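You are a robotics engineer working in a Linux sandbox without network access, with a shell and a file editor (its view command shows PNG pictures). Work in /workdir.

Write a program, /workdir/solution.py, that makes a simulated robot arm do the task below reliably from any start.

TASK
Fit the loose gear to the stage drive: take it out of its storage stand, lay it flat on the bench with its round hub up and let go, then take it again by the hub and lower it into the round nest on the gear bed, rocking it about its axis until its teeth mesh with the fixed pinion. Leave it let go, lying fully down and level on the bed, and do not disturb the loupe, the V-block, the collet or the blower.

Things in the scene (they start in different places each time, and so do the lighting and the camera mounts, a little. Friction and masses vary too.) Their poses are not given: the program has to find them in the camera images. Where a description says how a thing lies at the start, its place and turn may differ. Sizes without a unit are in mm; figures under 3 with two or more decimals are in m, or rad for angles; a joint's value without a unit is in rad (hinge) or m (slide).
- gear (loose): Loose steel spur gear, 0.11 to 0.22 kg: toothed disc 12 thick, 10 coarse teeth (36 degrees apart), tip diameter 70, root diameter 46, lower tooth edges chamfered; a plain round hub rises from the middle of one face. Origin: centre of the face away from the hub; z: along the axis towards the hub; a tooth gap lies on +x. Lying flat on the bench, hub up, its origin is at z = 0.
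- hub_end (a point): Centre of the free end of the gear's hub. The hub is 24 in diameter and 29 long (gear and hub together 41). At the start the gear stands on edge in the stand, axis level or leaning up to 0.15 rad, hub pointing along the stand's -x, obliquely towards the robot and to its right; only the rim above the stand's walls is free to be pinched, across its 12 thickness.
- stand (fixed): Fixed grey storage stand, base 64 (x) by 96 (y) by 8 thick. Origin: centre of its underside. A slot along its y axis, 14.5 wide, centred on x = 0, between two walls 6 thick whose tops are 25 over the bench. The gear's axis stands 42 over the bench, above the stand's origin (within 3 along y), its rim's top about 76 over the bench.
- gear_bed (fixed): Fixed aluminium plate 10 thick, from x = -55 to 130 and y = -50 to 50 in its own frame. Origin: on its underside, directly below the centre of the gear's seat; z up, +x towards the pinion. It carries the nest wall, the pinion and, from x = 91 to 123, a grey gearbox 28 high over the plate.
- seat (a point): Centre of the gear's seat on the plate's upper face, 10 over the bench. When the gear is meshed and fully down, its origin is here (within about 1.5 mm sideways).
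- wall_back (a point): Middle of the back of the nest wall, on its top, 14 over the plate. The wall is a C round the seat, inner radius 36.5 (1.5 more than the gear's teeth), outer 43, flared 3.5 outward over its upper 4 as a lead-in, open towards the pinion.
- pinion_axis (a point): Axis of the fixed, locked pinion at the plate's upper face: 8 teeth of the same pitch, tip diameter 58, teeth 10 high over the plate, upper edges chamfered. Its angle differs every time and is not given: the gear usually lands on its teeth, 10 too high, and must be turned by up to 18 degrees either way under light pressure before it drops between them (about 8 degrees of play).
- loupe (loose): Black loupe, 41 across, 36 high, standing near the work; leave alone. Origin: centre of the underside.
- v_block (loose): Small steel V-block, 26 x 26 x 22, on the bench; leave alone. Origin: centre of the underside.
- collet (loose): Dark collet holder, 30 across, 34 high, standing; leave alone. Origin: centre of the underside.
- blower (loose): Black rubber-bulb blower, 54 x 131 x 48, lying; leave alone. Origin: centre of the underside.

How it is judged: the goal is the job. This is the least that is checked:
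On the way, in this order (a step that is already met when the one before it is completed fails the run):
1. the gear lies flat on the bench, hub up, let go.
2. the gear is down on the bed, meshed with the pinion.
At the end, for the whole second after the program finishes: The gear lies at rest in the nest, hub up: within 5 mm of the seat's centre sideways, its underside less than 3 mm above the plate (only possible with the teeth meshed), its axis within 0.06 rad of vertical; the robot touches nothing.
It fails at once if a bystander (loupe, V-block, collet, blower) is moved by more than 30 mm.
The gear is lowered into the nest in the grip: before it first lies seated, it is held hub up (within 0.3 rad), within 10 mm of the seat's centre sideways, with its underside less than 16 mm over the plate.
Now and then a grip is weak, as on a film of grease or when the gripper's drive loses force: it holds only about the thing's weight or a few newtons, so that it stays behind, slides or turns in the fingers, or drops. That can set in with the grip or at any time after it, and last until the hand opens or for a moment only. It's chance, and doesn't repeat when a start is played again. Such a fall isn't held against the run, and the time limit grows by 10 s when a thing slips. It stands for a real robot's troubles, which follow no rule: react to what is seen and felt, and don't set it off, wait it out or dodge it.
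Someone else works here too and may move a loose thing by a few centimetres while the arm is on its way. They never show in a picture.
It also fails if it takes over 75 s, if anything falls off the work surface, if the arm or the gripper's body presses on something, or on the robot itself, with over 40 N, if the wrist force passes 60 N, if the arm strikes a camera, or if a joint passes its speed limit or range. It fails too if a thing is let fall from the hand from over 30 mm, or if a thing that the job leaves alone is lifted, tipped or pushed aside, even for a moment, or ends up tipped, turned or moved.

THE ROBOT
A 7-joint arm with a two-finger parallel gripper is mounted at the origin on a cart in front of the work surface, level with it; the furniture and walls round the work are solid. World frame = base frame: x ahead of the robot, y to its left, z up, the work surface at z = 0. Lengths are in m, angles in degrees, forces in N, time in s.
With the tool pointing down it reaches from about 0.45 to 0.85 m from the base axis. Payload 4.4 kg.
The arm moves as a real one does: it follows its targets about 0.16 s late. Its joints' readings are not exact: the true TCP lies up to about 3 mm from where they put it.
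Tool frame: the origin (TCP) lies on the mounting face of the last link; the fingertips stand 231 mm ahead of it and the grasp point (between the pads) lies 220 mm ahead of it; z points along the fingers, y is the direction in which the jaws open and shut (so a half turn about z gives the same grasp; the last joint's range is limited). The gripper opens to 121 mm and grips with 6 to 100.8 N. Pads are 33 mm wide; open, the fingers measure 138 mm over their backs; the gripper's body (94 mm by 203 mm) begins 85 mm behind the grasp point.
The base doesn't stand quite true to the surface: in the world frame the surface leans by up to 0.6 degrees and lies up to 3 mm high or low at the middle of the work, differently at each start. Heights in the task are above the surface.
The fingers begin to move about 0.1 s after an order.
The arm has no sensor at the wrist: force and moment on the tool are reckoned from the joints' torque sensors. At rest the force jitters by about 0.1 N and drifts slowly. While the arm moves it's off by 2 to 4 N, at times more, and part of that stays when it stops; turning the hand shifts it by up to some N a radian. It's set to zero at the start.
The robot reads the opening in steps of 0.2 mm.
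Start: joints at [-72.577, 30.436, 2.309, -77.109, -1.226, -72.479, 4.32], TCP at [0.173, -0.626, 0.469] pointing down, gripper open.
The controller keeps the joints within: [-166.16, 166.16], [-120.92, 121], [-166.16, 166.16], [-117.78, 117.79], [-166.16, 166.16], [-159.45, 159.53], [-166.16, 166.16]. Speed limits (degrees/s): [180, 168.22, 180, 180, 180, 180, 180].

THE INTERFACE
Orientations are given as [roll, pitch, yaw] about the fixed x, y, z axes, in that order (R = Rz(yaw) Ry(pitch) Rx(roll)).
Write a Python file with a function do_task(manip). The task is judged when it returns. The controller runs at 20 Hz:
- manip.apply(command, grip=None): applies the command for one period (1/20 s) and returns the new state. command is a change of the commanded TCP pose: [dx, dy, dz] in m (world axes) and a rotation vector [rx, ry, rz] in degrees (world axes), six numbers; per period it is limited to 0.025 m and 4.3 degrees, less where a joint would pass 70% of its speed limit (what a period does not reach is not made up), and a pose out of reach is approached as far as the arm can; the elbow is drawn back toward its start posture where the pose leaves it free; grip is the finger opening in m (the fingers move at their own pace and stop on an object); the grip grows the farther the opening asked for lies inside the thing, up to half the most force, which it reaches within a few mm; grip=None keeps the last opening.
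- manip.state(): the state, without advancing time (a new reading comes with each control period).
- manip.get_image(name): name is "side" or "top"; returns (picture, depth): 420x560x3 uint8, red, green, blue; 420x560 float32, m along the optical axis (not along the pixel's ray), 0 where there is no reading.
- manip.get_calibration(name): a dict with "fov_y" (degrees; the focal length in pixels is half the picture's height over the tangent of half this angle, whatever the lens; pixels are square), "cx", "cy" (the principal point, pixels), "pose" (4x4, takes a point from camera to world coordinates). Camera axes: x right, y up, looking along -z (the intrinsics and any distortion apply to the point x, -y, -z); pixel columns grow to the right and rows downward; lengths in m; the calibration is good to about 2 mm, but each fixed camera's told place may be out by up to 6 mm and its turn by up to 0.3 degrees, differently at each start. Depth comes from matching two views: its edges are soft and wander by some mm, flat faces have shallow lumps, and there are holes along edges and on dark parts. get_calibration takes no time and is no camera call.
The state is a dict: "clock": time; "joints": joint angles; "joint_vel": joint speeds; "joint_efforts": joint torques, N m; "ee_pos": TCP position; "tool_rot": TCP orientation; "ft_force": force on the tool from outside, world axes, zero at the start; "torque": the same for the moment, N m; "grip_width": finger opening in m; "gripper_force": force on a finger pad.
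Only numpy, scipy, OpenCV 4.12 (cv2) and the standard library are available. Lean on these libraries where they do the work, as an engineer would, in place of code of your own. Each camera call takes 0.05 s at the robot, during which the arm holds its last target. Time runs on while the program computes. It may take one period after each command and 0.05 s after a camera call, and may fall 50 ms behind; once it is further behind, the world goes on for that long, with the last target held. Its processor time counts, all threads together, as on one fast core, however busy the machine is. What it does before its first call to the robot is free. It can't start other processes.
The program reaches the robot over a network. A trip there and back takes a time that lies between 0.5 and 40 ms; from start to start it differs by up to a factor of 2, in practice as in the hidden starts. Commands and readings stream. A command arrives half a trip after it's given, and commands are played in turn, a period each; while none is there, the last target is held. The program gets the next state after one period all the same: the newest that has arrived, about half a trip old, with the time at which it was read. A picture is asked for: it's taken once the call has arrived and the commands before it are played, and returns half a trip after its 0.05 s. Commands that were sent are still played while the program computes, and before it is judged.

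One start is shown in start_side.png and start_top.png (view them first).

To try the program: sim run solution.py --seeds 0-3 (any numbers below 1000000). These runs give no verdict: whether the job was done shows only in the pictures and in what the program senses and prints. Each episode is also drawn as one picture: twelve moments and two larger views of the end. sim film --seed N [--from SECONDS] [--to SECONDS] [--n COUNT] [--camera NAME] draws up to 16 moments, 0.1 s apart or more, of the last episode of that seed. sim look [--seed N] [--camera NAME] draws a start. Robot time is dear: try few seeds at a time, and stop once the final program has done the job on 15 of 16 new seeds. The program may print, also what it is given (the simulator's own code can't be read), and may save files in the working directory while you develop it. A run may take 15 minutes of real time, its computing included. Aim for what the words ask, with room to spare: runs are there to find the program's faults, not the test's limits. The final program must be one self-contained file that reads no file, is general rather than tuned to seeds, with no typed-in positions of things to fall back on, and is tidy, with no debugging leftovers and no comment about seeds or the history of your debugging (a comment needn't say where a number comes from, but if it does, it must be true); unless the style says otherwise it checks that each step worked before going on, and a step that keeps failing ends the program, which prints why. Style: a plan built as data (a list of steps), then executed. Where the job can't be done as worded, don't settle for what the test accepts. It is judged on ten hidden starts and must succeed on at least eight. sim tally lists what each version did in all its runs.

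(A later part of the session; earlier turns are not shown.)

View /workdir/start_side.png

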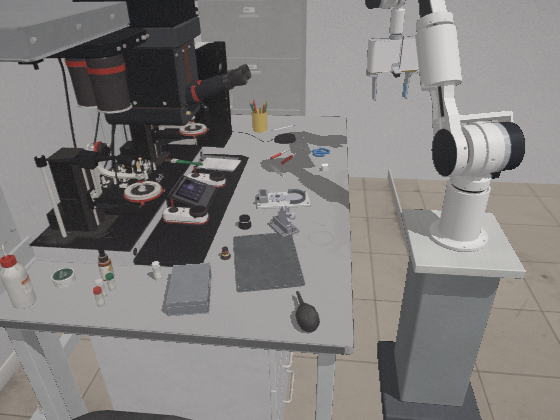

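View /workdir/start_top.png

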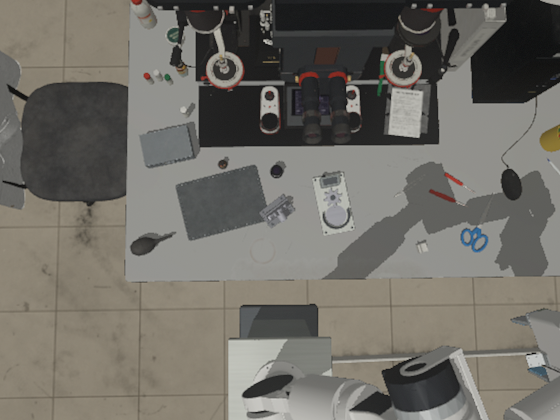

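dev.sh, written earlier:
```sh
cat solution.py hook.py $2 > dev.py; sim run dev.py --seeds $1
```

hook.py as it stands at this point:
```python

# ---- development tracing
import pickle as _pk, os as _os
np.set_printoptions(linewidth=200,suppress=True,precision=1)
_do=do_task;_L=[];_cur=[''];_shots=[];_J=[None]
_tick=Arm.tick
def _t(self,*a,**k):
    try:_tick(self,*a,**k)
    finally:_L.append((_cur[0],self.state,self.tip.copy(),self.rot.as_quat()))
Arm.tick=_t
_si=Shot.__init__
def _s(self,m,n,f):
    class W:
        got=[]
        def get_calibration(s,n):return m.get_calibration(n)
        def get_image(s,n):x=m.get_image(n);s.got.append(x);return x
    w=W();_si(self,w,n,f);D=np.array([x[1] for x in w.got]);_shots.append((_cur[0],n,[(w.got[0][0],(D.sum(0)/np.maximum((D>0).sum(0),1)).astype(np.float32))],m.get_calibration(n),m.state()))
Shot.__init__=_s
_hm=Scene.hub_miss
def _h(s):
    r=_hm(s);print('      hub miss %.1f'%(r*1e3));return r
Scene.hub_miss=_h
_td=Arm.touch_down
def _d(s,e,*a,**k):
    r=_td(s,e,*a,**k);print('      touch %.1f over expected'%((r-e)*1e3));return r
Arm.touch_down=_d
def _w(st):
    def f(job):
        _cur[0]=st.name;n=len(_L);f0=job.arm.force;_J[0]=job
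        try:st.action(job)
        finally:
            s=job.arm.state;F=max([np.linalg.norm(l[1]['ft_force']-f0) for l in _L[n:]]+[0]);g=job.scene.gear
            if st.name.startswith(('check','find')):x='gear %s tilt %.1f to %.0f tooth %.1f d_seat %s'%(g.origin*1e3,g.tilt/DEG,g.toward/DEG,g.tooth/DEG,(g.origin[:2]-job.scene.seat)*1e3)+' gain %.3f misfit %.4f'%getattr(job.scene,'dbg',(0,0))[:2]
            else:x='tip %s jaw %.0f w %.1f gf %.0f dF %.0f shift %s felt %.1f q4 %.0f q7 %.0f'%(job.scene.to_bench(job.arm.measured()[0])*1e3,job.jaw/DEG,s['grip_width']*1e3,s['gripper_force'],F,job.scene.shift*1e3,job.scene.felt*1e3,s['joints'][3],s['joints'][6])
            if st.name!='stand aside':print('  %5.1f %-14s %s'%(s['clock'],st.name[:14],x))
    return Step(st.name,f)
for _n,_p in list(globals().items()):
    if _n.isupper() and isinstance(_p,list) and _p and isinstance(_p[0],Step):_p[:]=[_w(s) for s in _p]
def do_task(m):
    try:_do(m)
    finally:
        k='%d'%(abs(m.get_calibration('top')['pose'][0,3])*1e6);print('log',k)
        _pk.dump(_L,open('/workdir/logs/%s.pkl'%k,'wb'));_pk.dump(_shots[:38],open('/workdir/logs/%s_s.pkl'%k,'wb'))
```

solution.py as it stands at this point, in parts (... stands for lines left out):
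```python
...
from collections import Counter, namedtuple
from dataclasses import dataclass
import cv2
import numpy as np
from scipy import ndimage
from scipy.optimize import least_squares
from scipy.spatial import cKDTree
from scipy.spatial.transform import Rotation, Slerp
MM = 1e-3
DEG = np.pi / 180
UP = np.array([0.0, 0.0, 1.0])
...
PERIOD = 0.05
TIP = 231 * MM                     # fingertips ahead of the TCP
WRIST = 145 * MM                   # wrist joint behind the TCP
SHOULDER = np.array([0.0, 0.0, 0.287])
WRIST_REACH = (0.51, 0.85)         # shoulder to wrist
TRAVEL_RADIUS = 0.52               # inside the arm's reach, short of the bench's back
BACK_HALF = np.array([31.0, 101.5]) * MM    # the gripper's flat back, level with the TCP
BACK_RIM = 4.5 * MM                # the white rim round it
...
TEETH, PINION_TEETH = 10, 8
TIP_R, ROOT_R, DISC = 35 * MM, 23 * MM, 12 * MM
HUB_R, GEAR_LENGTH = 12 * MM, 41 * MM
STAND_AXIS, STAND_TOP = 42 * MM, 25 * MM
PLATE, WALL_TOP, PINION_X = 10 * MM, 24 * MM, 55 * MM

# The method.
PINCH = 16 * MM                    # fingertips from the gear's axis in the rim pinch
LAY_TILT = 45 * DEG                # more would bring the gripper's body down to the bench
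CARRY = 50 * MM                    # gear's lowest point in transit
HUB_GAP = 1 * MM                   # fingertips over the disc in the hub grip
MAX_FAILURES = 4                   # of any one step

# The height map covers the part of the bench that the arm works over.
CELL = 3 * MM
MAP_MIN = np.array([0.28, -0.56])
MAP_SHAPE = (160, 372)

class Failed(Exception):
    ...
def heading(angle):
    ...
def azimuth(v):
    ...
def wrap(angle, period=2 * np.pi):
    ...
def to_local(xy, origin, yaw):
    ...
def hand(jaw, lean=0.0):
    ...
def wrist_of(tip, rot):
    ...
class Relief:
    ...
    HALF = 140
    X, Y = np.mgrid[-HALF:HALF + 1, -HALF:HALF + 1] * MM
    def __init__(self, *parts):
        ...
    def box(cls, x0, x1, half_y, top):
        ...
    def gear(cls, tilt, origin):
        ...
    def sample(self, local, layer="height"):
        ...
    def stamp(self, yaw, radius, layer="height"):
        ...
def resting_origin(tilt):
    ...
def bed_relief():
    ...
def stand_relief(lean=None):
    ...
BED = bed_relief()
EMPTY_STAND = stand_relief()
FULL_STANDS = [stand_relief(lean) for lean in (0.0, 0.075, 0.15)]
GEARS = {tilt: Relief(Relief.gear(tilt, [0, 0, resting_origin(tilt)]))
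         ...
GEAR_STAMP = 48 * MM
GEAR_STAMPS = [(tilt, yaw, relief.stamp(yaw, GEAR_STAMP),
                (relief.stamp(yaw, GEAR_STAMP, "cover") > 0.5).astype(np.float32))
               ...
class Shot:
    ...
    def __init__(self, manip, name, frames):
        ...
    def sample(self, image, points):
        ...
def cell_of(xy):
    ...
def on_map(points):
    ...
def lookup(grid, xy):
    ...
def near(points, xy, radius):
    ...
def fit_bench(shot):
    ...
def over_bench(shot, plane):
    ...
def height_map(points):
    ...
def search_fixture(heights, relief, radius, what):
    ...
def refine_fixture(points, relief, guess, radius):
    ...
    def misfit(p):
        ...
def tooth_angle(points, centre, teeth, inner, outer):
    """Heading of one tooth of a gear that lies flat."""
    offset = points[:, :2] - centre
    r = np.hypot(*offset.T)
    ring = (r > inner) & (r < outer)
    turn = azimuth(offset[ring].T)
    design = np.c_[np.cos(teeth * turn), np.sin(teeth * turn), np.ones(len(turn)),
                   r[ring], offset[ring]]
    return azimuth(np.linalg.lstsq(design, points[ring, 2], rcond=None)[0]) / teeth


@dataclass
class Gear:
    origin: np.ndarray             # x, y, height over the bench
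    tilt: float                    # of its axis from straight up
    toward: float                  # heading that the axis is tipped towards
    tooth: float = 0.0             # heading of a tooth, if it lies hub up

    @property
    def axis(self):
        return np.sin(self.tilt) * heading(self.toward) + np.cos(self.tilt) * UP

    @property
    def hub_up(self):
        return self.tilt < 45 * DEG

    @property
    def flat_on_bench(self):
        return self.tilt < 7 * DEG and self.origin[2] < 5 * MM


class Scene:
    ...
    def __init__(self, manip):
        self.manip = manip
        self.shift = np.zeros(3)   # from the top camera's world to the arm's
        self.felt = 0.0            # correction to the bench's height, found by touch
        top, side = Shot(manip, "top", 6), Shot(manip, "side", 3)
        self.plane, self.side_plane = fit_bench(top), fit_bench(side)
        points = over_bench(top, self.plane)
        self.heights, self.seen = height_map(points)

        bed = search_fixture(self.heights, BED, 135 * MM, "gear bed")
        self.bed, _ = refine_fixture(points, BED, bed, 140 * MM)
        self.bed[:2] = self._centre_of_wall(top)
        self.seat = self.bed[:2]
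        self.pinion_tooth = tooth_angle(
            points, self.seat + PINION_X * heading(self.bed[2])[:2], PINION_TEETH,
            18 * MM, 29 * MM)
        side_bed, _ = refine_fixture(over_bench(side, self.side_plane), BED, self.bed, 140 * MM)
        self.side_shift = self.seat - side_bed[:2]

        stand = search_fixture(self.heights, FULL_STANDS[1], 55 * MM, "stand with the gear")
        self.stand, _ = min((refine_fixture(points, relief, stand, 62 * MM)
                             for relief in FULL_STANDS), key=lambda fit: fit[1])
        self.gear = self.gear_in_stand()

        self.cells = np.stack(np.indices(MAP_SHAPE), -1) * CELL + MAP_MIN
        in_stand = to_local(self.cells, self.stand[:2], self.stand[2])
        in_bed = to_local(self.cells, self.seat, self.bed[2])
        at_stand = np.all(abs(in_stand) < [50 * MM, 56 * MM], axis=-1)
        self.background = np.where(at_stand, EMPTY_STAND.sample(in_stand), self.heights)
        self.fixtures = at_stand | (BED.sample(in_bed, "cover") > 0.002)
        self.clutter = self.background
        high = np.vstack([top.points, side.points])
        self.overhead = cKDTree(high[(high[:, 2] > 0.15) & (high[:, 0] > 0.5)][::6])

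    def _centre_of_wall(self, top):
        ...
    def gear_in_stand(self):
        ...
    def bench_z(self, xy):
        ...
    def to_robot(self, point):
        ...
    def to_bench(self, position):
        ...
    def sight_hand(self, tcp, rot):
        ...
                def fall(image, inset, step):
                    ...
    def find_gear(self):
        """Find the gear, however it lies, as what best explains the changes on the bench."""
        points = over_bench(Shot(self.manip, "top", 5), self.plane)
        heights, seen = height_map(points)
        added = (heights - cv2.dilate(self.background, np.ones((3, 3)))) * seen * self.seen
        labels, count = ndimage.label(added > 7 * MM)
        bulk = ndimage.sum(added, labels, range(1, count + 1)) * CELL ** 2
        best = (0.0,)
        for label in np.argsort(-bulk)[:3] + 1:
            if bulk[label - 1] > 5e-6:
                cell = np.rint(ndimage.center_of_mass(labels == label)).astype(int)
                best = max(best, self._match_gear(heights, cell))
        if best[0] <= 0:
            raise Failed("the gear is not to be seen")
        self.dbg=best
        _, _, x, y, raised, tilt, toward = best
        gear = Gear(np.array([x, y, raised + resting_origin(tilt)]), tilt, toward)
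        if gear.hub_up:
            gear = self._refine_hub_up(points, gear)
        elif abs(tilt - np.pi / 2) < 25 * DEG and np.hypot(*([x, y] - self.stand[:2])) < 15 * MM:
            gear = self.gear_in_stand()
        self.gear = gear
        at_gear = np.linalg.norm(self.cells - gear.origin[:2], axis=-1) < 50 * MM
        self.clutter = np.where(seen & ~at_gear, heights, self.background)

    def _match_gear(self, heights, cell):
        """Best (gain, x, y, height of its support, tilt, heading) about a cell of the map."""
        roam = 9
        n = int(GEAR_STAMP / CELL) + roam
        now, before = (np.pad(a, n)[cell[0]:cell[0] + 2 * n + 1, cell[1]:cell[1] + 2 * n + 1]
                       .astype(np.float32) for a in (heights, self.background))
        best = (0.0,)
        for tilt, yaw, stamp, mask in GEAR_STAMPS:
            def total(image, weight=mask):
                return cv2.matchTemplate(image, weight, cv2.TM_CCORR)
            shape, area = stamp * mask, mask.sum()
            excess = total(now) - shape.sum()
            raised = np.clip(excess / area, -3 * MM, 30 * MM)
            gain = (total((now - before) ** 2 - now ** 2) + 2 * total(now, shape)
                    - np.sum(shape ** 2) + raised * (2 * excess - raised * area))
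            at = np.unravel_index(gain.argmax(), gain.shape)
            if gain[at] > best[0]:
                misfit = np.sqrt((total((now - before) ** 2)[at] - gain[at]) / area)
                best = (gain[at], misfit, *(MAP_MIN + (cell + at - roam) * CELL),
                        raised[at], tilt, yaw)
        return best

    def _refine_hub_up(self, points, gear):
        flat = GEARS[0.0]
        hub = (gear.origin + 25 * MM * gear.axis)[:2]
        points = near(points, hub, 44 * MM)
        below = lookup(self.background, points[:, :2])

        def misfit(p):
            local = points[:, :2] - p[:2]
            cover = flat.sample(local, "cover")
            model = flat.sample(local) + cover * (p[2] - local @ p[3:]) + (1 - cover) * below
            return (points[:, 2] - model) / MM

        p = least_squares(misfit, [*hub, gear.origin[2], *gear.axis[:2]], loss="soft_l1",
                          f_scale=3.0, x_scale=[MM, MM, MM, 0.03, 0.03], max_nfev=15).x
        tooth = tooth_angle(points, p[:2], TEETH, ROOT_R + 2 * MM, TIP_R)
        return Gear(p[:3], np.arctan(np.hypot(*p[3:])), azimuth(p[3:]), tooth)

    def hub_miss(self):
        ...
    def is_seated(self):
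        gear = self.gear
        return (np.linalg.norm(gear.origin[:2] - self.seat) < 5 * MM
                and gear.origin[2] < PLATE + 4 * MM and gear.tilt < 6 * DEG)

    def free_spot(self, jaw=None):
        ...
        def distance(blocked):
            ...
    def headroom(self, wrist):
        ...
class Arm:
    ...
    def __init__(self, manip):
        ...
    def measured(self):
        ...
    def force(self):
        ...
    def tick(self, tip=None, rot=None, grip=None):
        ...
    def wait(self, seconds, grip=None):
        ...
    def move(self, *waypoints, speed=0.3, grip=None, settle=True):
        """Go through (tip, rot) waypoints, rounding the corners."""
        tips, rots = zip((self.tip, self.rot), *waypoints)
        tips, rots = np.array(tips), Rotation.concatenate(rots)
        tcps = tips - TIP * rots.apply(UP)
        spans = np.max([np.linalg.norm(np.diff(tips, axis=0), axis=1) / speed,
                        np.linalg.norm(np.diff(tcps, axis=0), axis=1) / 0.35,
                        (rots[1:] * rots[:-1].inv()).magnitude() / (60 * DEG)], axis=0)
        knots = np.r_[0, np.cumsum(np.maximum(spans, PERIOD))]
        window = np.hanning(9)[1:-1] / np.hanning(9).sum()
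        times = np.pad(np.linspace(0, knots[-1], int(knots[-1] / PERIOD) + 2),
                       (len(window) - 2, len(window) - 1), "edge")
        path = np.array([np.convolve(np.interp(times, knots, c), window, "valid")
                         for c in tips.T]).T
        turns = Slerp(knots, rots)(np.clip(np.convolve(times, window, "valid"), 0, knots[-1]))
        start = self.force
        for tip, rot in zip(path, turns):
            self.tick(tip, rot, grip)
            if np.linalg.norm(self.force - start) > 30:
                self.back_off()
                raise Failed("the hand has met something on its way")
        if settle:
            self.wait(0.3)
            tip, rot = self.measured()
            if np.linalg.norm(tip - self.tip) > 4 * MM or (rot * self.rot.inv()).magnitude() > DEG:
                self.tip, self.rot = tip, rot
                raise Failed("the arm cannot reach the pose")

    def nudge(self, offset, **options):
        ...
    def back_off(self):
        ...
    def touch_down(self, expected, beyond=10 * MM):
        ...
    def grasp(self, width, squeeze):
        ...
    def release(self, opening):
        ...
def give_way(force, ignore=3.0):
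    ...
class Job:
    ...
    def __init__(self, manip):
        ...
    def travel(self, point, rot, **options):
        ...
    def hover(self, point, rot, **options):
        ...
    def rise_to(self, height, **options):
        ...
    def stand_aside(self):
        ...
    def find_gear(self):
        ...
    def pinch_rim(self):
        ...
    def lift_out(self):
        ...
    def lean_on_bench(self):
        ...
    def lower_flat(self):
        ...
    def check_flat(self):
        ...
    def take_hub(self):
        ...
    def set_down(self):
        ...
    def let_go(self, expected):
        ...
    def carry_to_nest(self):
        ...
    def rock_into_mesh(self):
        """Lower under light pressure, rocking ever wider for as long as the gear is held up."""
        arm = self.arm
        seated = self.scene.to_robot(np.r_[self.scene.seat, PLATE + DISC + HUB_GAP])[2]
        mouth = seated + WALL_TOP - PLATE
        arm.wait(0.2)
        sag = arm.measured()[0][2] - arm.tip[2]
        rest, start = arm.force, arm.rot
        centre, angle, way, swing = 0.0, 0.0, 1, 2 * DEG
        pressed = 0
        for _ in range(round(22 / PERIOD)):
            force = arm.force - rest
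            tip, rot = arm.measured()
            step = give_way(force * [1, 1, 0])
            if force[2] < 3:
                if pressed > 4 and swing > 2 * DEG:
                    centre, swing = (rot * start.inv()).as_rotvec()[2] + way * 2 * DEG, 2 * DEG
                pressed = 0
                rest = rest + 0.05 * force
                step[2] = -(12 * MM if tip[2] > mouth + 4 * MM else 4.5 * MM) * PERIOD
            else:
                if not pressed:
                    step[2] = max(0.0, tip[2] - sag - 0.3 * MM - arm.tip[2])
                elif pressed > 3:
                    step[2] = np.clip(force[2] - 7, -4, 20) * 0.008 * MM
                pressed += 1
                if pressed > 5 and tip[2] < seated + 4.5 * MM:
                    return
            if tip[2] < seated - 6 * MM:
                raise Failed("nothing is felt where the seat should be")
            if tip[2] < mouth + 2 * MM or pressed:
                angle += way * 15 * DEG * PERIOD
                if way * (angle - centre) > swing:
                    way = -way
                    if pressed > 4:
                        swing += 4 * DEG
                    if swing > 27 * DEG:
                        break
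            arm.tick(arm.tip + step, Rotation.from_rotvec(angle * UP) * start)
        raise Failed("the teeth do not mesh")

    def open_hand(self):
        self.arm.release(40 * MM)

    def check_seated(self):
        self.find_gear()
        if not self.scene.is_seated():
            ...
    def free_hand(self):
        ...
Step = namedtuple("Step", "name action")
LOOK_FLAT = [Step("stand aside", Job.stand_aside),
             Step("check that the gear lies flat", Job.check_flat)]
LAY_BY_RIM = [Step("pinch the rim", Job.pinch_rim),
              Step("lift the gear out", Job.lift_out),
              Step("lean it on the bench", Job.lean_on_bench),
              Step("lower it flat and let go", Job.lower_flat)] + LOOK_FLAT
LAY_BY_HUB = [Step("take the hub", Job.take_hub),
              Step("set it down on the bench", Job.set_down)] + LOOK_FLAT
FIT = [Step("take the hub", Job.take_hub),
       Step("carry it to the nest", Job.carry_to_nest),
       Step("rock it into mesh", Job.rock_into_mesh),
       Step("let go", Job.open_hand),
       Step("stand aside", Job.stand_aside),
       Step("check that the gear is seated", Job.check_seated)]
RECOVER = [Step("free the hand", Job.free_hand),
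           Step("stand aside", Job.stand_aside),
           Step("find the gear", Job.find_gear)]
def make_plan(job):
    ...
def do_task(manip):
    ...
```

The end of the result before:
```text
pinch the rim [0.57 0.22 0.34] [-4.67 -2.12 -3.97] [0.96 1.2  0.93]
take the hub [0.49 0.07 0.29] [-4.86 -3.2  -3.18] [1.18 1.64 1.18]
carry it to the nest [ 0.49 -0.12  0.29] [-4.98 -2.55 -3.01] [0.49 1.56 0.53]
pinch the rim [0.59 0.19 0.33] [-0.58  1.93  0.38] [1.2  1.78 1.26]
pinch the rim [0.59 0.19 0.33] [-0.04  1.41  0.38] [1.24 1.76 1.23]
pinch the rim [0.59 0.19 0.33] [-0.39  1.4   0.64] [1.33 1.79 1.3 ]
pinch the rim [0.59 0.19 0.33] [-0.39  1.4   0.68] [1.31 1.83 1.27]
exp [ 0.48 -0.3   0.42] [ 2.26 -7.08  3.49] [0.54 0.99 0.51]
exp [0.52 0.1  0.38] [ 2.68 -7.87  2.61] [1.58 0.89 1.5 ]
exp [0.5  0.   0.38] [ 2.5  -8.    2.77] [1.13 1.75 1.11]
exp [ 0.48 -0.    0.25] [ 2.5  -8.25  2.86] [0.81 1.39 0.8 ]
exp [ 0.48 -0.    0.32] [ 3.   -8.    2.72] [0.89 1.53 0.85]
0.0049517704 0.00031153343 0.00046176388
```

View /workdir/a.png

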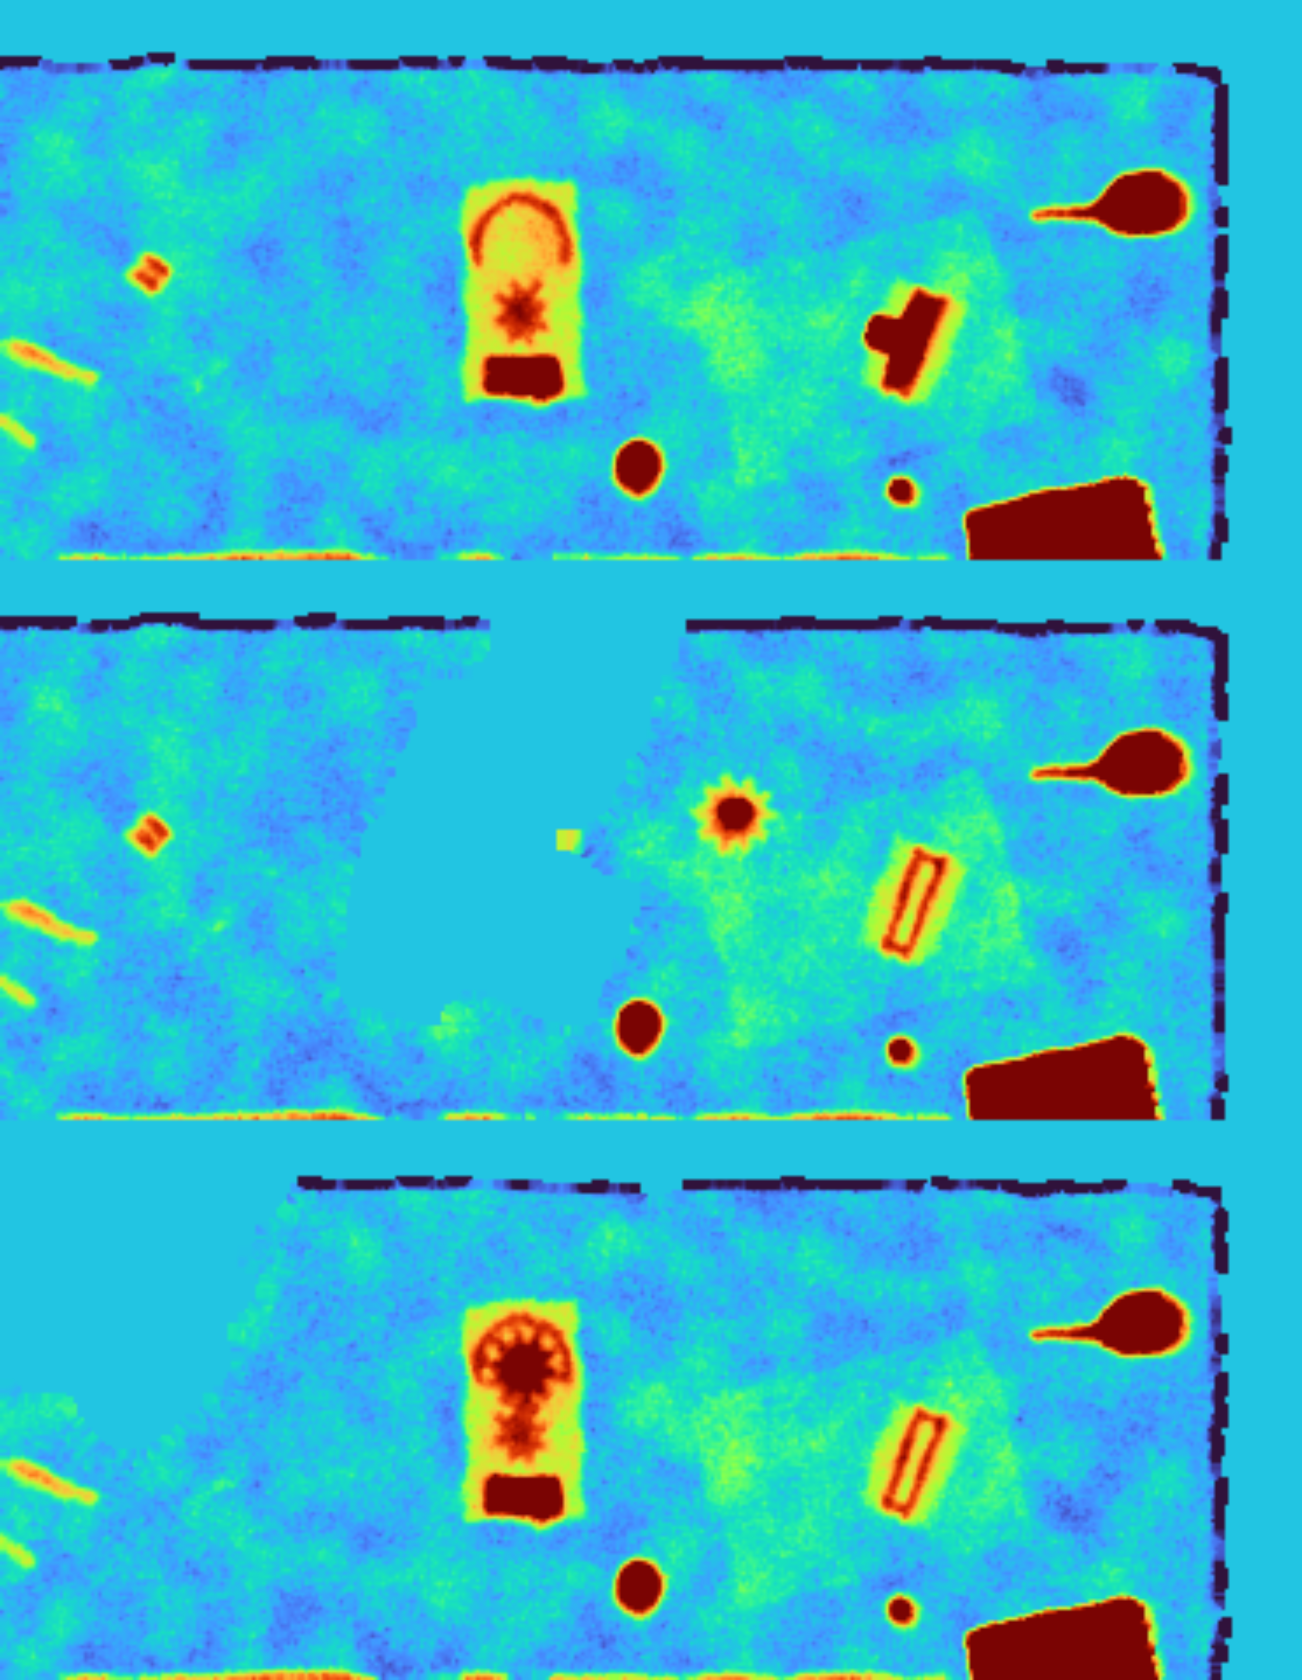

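```bash
cd /workdir; python3 - <<'E'
s=open('solution.py').read()
def rep(a,b):
    global s
    assert s.count(a)==1,a
    s=s.replace(a,b)
rep('''        self.background = np.where(at_stand, EMPTY_STAND.sample(in_stand), self.heights)
''','''        # The depth's lumps stay put from picture to picture, so they can be taken off.
        lumps = heights - BED.sample(in_bed)
        level = (self.seen & ~at_stand & (abs(lumps) < 5 * MM)).astype(float)
        self.lumps = (ndimage.gaussian_filter(lumps * level, 3)
                      / (ndimage.gaussian_filter(level, 3) + 0.01))
        self.background = np.where(at_stand, EMPTY_STAND.sample(in_stand), heights - self.lumps)
''')
s=s.replace("self.heights","heights")
rep('''Shot(self.manip, "top", 5), self.plane)
''','''Shot(self.manip, "top", 5), self.plane)
        points[:, 2] -= lookup(self.lumps, points[:, :2])
''')
rep('''    tooth: float = 0.0             # heading of a tooth, if it lies hub up
''','''    tooth: float = 0.0             # heading of a tooth, if it lies hub up
    flat_on_bench: bool = False
''')
rep('''
    @property
    def flat_on_bench(self):
        return self.tilt < 7 * DEG and self.origin[2] < 5 * MM
''','')
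rep('''        return Gear(p[:3], np.arctan(np.hypot(*p[3:])), azimuth(p[3:]), tooth)
''','''        tilt = np.arctan(np.hypot(*p[3:]))
        self.dbg3=p[2]*1e3,tilt/DEG
        under = np.hypot(*(points[:, :2] - p[:2]).T) < TIP_R
        if tilt < 15 * DEG and p[2] < 5 * MM and np.percentile(below[under], 98) < 5 * MM:
            return Gear(np.r_[p[:2], 0.0], 0.0, 0.0, tooth, flat_on_bench=True)
        return Gear(p[:3], tilt, azimuth(p[3:]), tooth)
''')
rep("gear.origin[2] < PLATE + 4 * MM and gear.tilt < 6 * DEG","gear.origin[2] < PLATE + 3 * MM and gear.tilt < 10 * DEG")
rep('''                best = max(best, self._match_gear(heights, cell))
''','''                match = self._match_gear(heights, cell)
                if match[0] > max(best[0], 0.03) and match[1] < 10 * MM:
                    best = match
''')
rep("Best (gain, x, y, height of its support, tilt, heading) about a cell of the map.","Best (gain, misfit, x, y, height of its support, tilt, heading) about a cell.")
a=s.index("        centre, angle, way, swing");b=s.index("    def open_hand")
s=s[:a]+'''        centre, angle, way, swing = 0.0, 0.0, 1, ROCK
        pressed = []               # heights since the gear last came up against something
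        for _ in range(round(22 / PERIOD)):
            force = arm.force - rest
            tip, rot = arm.measured()
            step = give_way(force * [1, 1, 0])
            if force[2] < 3:
                if swing > ROCK:   # it has found a gap: go on rocking gently about that
                    centre, swing = (rot * start.inv()).as_rotvec()[2] + way * 2 * DEG, ROCK
                pressed = []
                rest = rest + 0.05 * force
                step[2] = -(14 * MM if tip[2] > mouth + 4 * MM else 4.5 * MM) * PERIOD
            else:
                if not pressed:
                    step[2] = max(0.0, tip[2] - sag - 0.5 * MM - arm.tip[2])
                elif len(pressed) > 3:
                    step[2] = np.clip(force[2] - 8, -5, 20) * 0.01 * MM
                pressed.append(tip[2])
                stopped = len(pressed) > 7 and pressed[-7] - tip[2] < 0.15 * MM and force[2] > 5
                if stopped and tip[2] < seated + 4.5 * MM:
                    return
            if tip[2] < seated - 6 * MM:
                raise Failed("nothing is felt where the seat should be")
            if tip[2] < mouth + 2 * MM or pressed:
                angle += way * 15 * DEG * PERIOD
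                if way * (angle - centre) > swing:
                    way = -way
                    if len(pressed) > 6:
                        swing += 4 * DEG
                    if swing > 28 * DEG:
                        break
            arm.tick(arm.tip + step, Rotation.from_rotvec(angle * UP) * start)
        raise Failed("the teeth do not mesh")

'''+s[b:]
rep("MAX_FAILURES =","ROCK = 3 * DEG                     # least swing when rocking\nMAX_FAILURES =")
rep("/ (60 * DEG)]","/ (70 * DEG)]")
open('solution.py','w').write(s)
s=open('hook.py').read()
s=s.replace("getattr(job.scene,'dbg',(0,0))[:2]","getattr(job.scene,'dbg',(0,0))[:2]+' raw z %.1f tilt %.1f'%getattr(job.scene,'dbg3',(0,0))")
open('hook.py','w').write(s)
E
sh dev.sh 3-8
```

```text
seed 3: ran (44.63 s, 0.81 s of it while the program computed)
  peaks (forces smoothed over 0.04 s; joint_speed as a share of its limit): {'wrist_N': 12.49, 'joint_speed': 0.21}
  printed:
        7.0 pinch the rim  tip [593.3 190.3  58.5] jaw 47 w 12.0 gf 5 dF 6 shift [-1.1  2.1  0.7] felt 0.0 q4 -94 q7 67
    7.0 s, 'pinch the rim' failed: bad grip: 12.0 mm wide at 5 N
        7.4 free the hand  tip [593.3 190.5  58.5] jaw 47 w 49.3 gf 0 dF 1 shift [-1.1  2.1  0.7] felt 0.0 q4 -94 q7 67
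        9.4 find the gear  gear [597.4 194.8  42. ] tilt 90.0 to -133 tooth 0.0 d_seat [ 67.1 372.8] gain 0.195 misfit 0.0059 raw z 0.0 tilt 0.0
       14.3 pinch the rim  tip [593.3 190.4  58.5] jaw 47 w 11.7 gf 50 dF 5 shift [-0.9  1.9  0.3] felt 0.0 q4 -94 q7 66
       15.6 lift the gear  tip [593.3 190.4  87.9] jaw 47 w 11.7 gf 50 dF 3 shift [-0.9  1.9  0.3] felt 0.0 q4 -92 q7 65
          touch -1.8 over expected
       20.4 lean it on the tip [514.2  42.6  38.4] jaw 80 w 11.7 gf 50 dF 8 shift [-0.9  1.9  0.3] felt 0.0 q4 -95 q7 58
       23.1 lower it flat  tip [520.9  79.1  70.9] jaw 80 w 97.9 gf 0 dF 7 shift [-0.9  1.9  0.3] felt 0.0 q4 -91 q7 57
       25.7 check that the gear [513.1  42.6   0. ] tilt 0.0 to 0 tooth -10.2 d_seat [-17.2 220.6] gain 0.106 misfit 0.0028 raw z -0.6 tilt 2.7
          hub miss 0.2
          touch 3.4 over expected
       31.9 take the hub   tip [513.5  42.7  58.4] jaw 5 w 23.3 gf 50 dF 10 shift [-0.9  1.9  0.9] felt 3.4 q4 -108 q7 87
       34.2 carry it to th tip [ 530.5 -177.9   60. ] jaw -22 w 23.3 gf 50 dF 4 shift [-2.1  2.2  0.9] felt 3.4 q4 -101 q7 89
       40.3 rock it into m tip [ 530.5 -177.3   20.4] jaw -22 w 23.3 gf 50 dF 16 shift [-2.1  2.2  0.9] felt 3.4 q4 -104 q7 92
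       40.8 let go         tip [ 530.2 -178.8   20.4] jaw -22 w 40.0 gf 0 dF 9 shift [-2.1  2.2  0.9] felt 3.4 q4 -104 q7 92
       42.8 check that the gear [ 530.2 -180.     7.5] tilt 2.3 to 9 tooth -0.6 d_seat [-0.1 -2. ] gain 0.093 misfit 0.0028 raw z 7.5 tilt 2.3
    42.8 s: the gear is seated and meshed.
    log 414446
seed 4: ran (37.33 s, 0.6 s of it while the program computed)
  peaks (forces smoothed over 0.04 s; joint_speed as a share of its limit): {'wrist_N': 15.02, 'joint_speed': 0.21}
  printed:
        6.8 pinch the rim  tip [616.8 158.7  58.3] jaw 28 w 11.7 gf 50 dF 6 shift [ 3.7 -2.8  4.5] felt 0.0 q4 -91 q7 82
        8.1 lift the gear  tip [616.7 158.7  87.7] jaw 28 w 11.7 gf 50 dF 5 shift [ 3.7 -2.8  4.5] felt 0.0 q4 -89 q7 81
          touch -1.5 over expected
       12.9 lean it on the tip [496.3  78.4  38.7] jaw 80 w 11.7 gf 50 dF 12 shift [ 3.7 -2.8  4.5] felt 0.0 q4 -95 q7 60
       15.7 lower it flat  tip [502.9 114.8  71.1] jaw 80 w 97.9 gf 0 dF 9 shift [ 3.7 -2.8  4.5] felt 0.0 q4 -90 q7 58
       18.2 check that the gear [493.6  80.3   0. ] tilt 0.0 to 0 tooth -10.5 d_seat [-18.6 289. ] gain 0.110 misfit 0.0038 raw z -0.7 tilt 5.2
          hub miss 4.0
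          touch 2.0 over expected
       24.7 take the hub   tip [494.2  80.1  58.2] jaw 9 w 23.5 gf 49 dF 13 shift [ 3.6 -3.7  4.9] felt 2.0 q4 -110 q7 87
       27.3 carry it to th tip [ 511.3 -208.6   60.3] jaw -7 w 23.5 gf 49 dF 4 shift [ 6.  -4.5  4.9] felt 2.0 q4 -101 q7 72
       33.0 rock it into m tip [ 512.2 -207.1   22.6] jaw -7 w 23.3 gf 49 dF 15 shift [ 6.  -4.5  4.9] felt 2.0 q4 -103 q7 77
       33.5 let go         tip [ 512.3 -209.4   22.2] jaw -7 w 40.0 gf 0 dF 15 shift [ 6.  -4.5  4.9] felt 2.0 q4 -103 q7 76
       35.5 check that the gear [ 511.6 -209.3    9. ] tilt 1.8 to -139 tooth 4.7 d_seat [-0.6 -0.6] gain 0.107 misfit 0.0030 raw z 9.0 tilt 1.8
    35.5 s: the gear is seated and meshed.
    log 436844
seed 5: ran (37.12 s, 0.6 s of it while the program computed)
  peaks (forces smoothed over 0.04 s; joint_speed as a share of its limit): {'wrist_N': 10.23, 'joint_speed': 0.21}
  printed:
        6.8 pinch the rim  tip [566.7 172.6  58.7] jaw 51 w 11.7 gf 50 dF 6 shift [-0.6 -1.1  3. ] felt 0.0 q4 -99 q7 62
        8.1 lift the gear  tip [567.1 173.   88.1] jaw 51 w 11.7 gf 50 dF 6 shift [-0.6 -1.1  3. ] felt 0.0 q4 -97 q7 61
          touch -1.9 over expected
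       13.0 lean it on the tip [505.4  15.5  38.3] jaw 80 w 11.7 gf 50 dF 5 shift [-0.6 -1.1  3. ] felt 0.0 q4 -99 q7 58
       15.7 lower it flat  tip [512.1  51.9  70.8] jaw 80 w 97.9 gf 0 dF 7 shift [-0.6 -1.1  3. ] felt 0.0 q4 -95 q7 56
       18.3 check that the gear [503.8  16.    0. ] tilt 0.0 to 0 tooth -10.5 d_seat [ 68.  217.6] gain 0.106 misfit 0.0030 raw z -0.7 tilt 2.7
          hub miss 1.8
          touch 2.8 over expected
       24.8 take the hub   tip [504.4  15.7  58.6] jaw 2 w 23.3 gf 50 dF 11 shift [ 0.1 -2.2  2.7] felt 2.8 q4 -110 q7 87
       27.2 carry it to th tip [ 435.2 -202.3   60.9] jaw -29 w 23.3 gf 50 dF 3 shift [ 0.9 -3.1  2.7] felt 2.8 q4 -111 q7 85
       32.9 rock it into m tip [ 436.2 -202.1   23. ] jaw -29 w 23.3 gf 50 dF 12 shift [ 0.9 -3.1  2.7] felt 2.8 q4 -112 q7 85
       33.3 let go         tip [ 436.  -202.    22.8] jaw -29 w 40.0 gf 0 dF 10 shift [ 0.9 -3.1  2.7] felt 2.8 q4 -112 q7 85
       35.2 check that the gear [ 432.9 -203.2    8.6] tilt 2.4 to -112 tooth -7.7 d_seat [-2.8 -1.6] gain 0.102 misfit 0.0029 raw z 8.6 tilt 2.4
    35.2 s: the gear is seated and meshed.
    log 403532
seed 6: ran (45.41 s, 0.8 s of it while the program computed)
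  peaks (forces smoothed over 0.04 s; joint_speed as a share of its limit): {'wrist_N': 11.68, 'joint_speed': 0.2}
  printed:
        7.1 pinch the rim  tip [496.5 207.8  58. ] jaw 47 w 11.7 gf 50 dF 7 shift [ 0.7  0.4 -4.1] felt 0.0 q4 -107 q7 71
        8.4 lift the gear  tip [496.5 207.7  87. ] jaw 47 w 11.7 gf 50 dF 2 shift [ 0.7  0.4 -4.1] felt 0.0 q4 -105 q7 69
          touch -1.4 over expected
       13.3 lean it on the tip [505.    6.5  38.8] jaw 70 w 11.7 gf 50 dF 7 shift [ 0.7  0.4 -4.1] felt 0.0 q4 -93 q7 60
       16.0 lower it flat  tip [517.7  40.9  70.6] jaw 70 w 97.9 gf 0 dF 8 shift [ 0.7  0.4 -4.1] felt 0.0 q4 -88 q7 59
       18.5 check that the gear [507.2   4.4   0. ] tilt 0.0 to 0 tooth 16.6 d_seat [102.7 320.4] gain 0.113 misfit 0.0030 raw z -0.2 tilt 5.6
          hub miss 4.9
          touch 1.3 over expected
       24.3 take the hub   tip [506.9   4.4  12.9] jaw 0 w 23.9 gf 3 dF 9 shift [ 0.  -0.  -3.8] felt 1.3 q4 -111 q7 86
    24.3 s, 'take the hub' failed: bad grip: 23.9 mm wide at 3 N
       24.8 free the hand  tip [507.1   4.4  13. ] jaw 0 w 49.8 gf 0 dF 1 shift [ 0.  -0.  -3.8] felt 1.3 q4 -111 q7 86
       26.7 find the gear  gear [506.5   5.2   0. ] tilt 0.0 to 0 tooth 17.3 d_seat [102.  321.2] gain 0.114 misfit 0.0033 raw z 0.1 tilt 4.4
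          hub miss 3.8
          touch -0.1 over expected
       33.8 take the hub   tip [507.1   5.2  57.5] jaw 1 w 23.1 gf 50 dF 14 shift [-0.7 -0.5 -3.8] felt 1.1 q4 -110 q7 90
       36.1 carry it to th tip [ 404.2 -316.    61.9] jaw -38 w 23.1 gf 50 dF 7 shift [-0.7 -0.5 -3.8] felt 1.1 q4 -107 q7 83
    36.1 s, 'carry it to the nest' failed: the gripper's outline is not clear in the picture
          touch 0.1 over expected
       41.6 free the hand  tip [ 405.2 -316.3   21.8] jaw -38 w 49.8 gf 0 dF 11 shift [-0.7 -0.5 -3.8] felt 1.1 q4 -109 q7 84
       43.5 find the gear  gear [ 406.7 -317.3    8.3] tilt 1.3 to -101 tooth 15.6 d_seat [ 2.2 -1.2] gain 0.101 misfit 0.0030 raw z 8.3 tilt 1.3
    43.5 s: the gear is seated and meshed.
    log 420971
seed 7: ran (36.64 s, 0.61 s of it while the program computed)
  peaks (forces smoothed over 0.04 s; joint_speed as a share of its limit): {'wrist_N': 8.59, 'joint_speed': 0.24}
  printed:
        6.8 pinch the rim  tip [565.1 132.9  58.7] jaw 71 w 11.7 gf 50 dF 5 shift [-0.9 -1.8  1.8] felt 0.0 q4 -101 q7 39
        8.1 lift the gear  tip [565.3 133.3  88.1] jaw 71 w 11.7 gf 50 dF 5 shift [-0.9 -1.8  1.8] felt 0.0 q4 -99 q7 37
          touch -0.8 over expected
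       12.7 lean it on the tip [505.1 -11.7  39.4] jaw 90 w 11.7 gf 50 dF 6 shift [-0.9 -1.8  1.8] felt 0.0 q4 -107 q7 55
       15.4 lower it flat  tip [505.9  25.6  71.9] jaw 90 w 97.9 gf 0 dF 7 shift [-0.9 -1.8  1.8] felt 0.0 q4 -104 q7 53
       18.1 check that the gear [506.7 -11.2   0. ] tilt 0.0 to 0 tooth 1.0 d_seat [ 49.5 167.6] gain 0.100 misfit 0.0027 raw z -1.7 tilt 1.7
          hub miss 1.0
          touch 0.3 over expected
       25.0 take the hub   tip [507.2 -11.5  58.6] jaw -1 w 23.1 gf 49 dF 9 shift [-1.8 -1.5  3. ] felt 0.3 q4 -109 q7 86
       27.1 carry it to th tip [ 457.1 -179.7   60.9] jaw -26 w 23.1 gf 49 dF 6 shift [-2.  -1.3  3. ] felt 0.3 q4 -110 q7 86
       32.4 rock it into m tip [ 457.1 -179.9   24.1] jaw -26 w 23.1 gf 49 dF 10 shift [-2.  -1.3  3. ] felt 0.3 q4 -112 q7 83
       32.8 let go         tip [ 457.  -178.9   23.4] jaw -26 w 40.0 gf 0 dF 6 shift [-2.  -1.3  3. ] felt 0.3 q4 -112 q7 84
       34.8 check that the gear [ 455.9 -178.8    8.9] tilt 0.9 to -161 tooth 12.8 d_seat [-1.3 -0.1] gain 0.109 misfit 0.0032 raw z 8.9 tilt 0.9
    34.8 s: the gear is seated and meshed.
    log 421614
seed 8: ran (36.9 s, 0.62 s of it while the program computed)
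  peaks (forces smoothed over 0.04 s; joint_speed as a share of its limit): {'wrist_N': 10.36, 'joint_speed': 0.22}
  printed:
        7.1 pinch the rim  tip [493.7 230.2  58.7] jaw 27 w 11.7 gf 50 dF 5 shift [-0.3  0.1 -1.2] felt 0.0 q4 -106 q7 93
        8.4 lift the gear  tip [493.6 230.1  87.7] jaw 27 w 11.7 gf 50 dF 2 shift [-0.3  0.1 -1.2] felt 0.0 q4 -104 q7 92
          touch -0.9 over expected
       13.3 lean it on the tip [514.4  42.4  39.3] jaw 80 w 11.7 gf 50 dF 12 shift [-0.3  0.1 -1.2] felt 0.0 q4 -96 q7 59
       16.0 lower it flat  tip [521.   78.4  71.6] jaw 80 w 97.9 gf 0 dF 8 shift [-0.3  0.1 -1.2] felt 0.0 q4 -91 q7 57
       18.6 check that the gear [518.3  40.8   0. ] tilt 0.0 to 0 tooth -13.9 d_seat [-19.  324.5] gain 0.102 misfit 0.0033 raw z -1.4 tilt 4.8
          hub miss 3.4
          touch 2.9 over expected
       25.0 take the hub   tip [518.9  40.6  58.2] jaw 5 w 23.1 gf 49 dF 13 shift [ 0.  -0.  -0.7] felt 2.9 q4 -107 q7 88
       27.3 carry it to th tip [ 536.9 -283.1   62.2] jaw -41 w 23.1 gf 49 dF 7 shift [ 0.  -0.  -0.7] felt 2.9 q4 -92 q7 98
    27.3 s, 'carry it to the nest' failed: the top camera does not see the gripper
          touch -0.5 over expected
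       33.0 free the hand  tip [ 536.9 -283.9   21.1] jaw -41 w 49.8 gf 0 dF 10 shift [ 0.  -0.  -0.7] felt 2.9 q4 -96 q7 104
       35.0 find the gear  gear [ 535.7 -284.9    7.7] tilt 1.3 to -54 tooth 16.8 d_seat [-1.6 -1.3] gain 0.094 misfit 0.0029 raw z 7.7 tilt 1.3
    35.0 s: the gear is seated and meshed.
    log 406950
seed 3 drawn, picture: /workdir/pics/film_23_3.png
seed 4 drawn, picture: /workdir/pics/film_23_4.png
seed 5 drawn, picture: /workdir/pics/film_23_5.png
seed 6 drawn, picture: /workdir/pics/film_23_6.png
seed 7 drawn, picture: /workdir/pics/film_23_7.png
seed 8 drawn, picture: /workdir/pics/film_23_8.png
6 run
```

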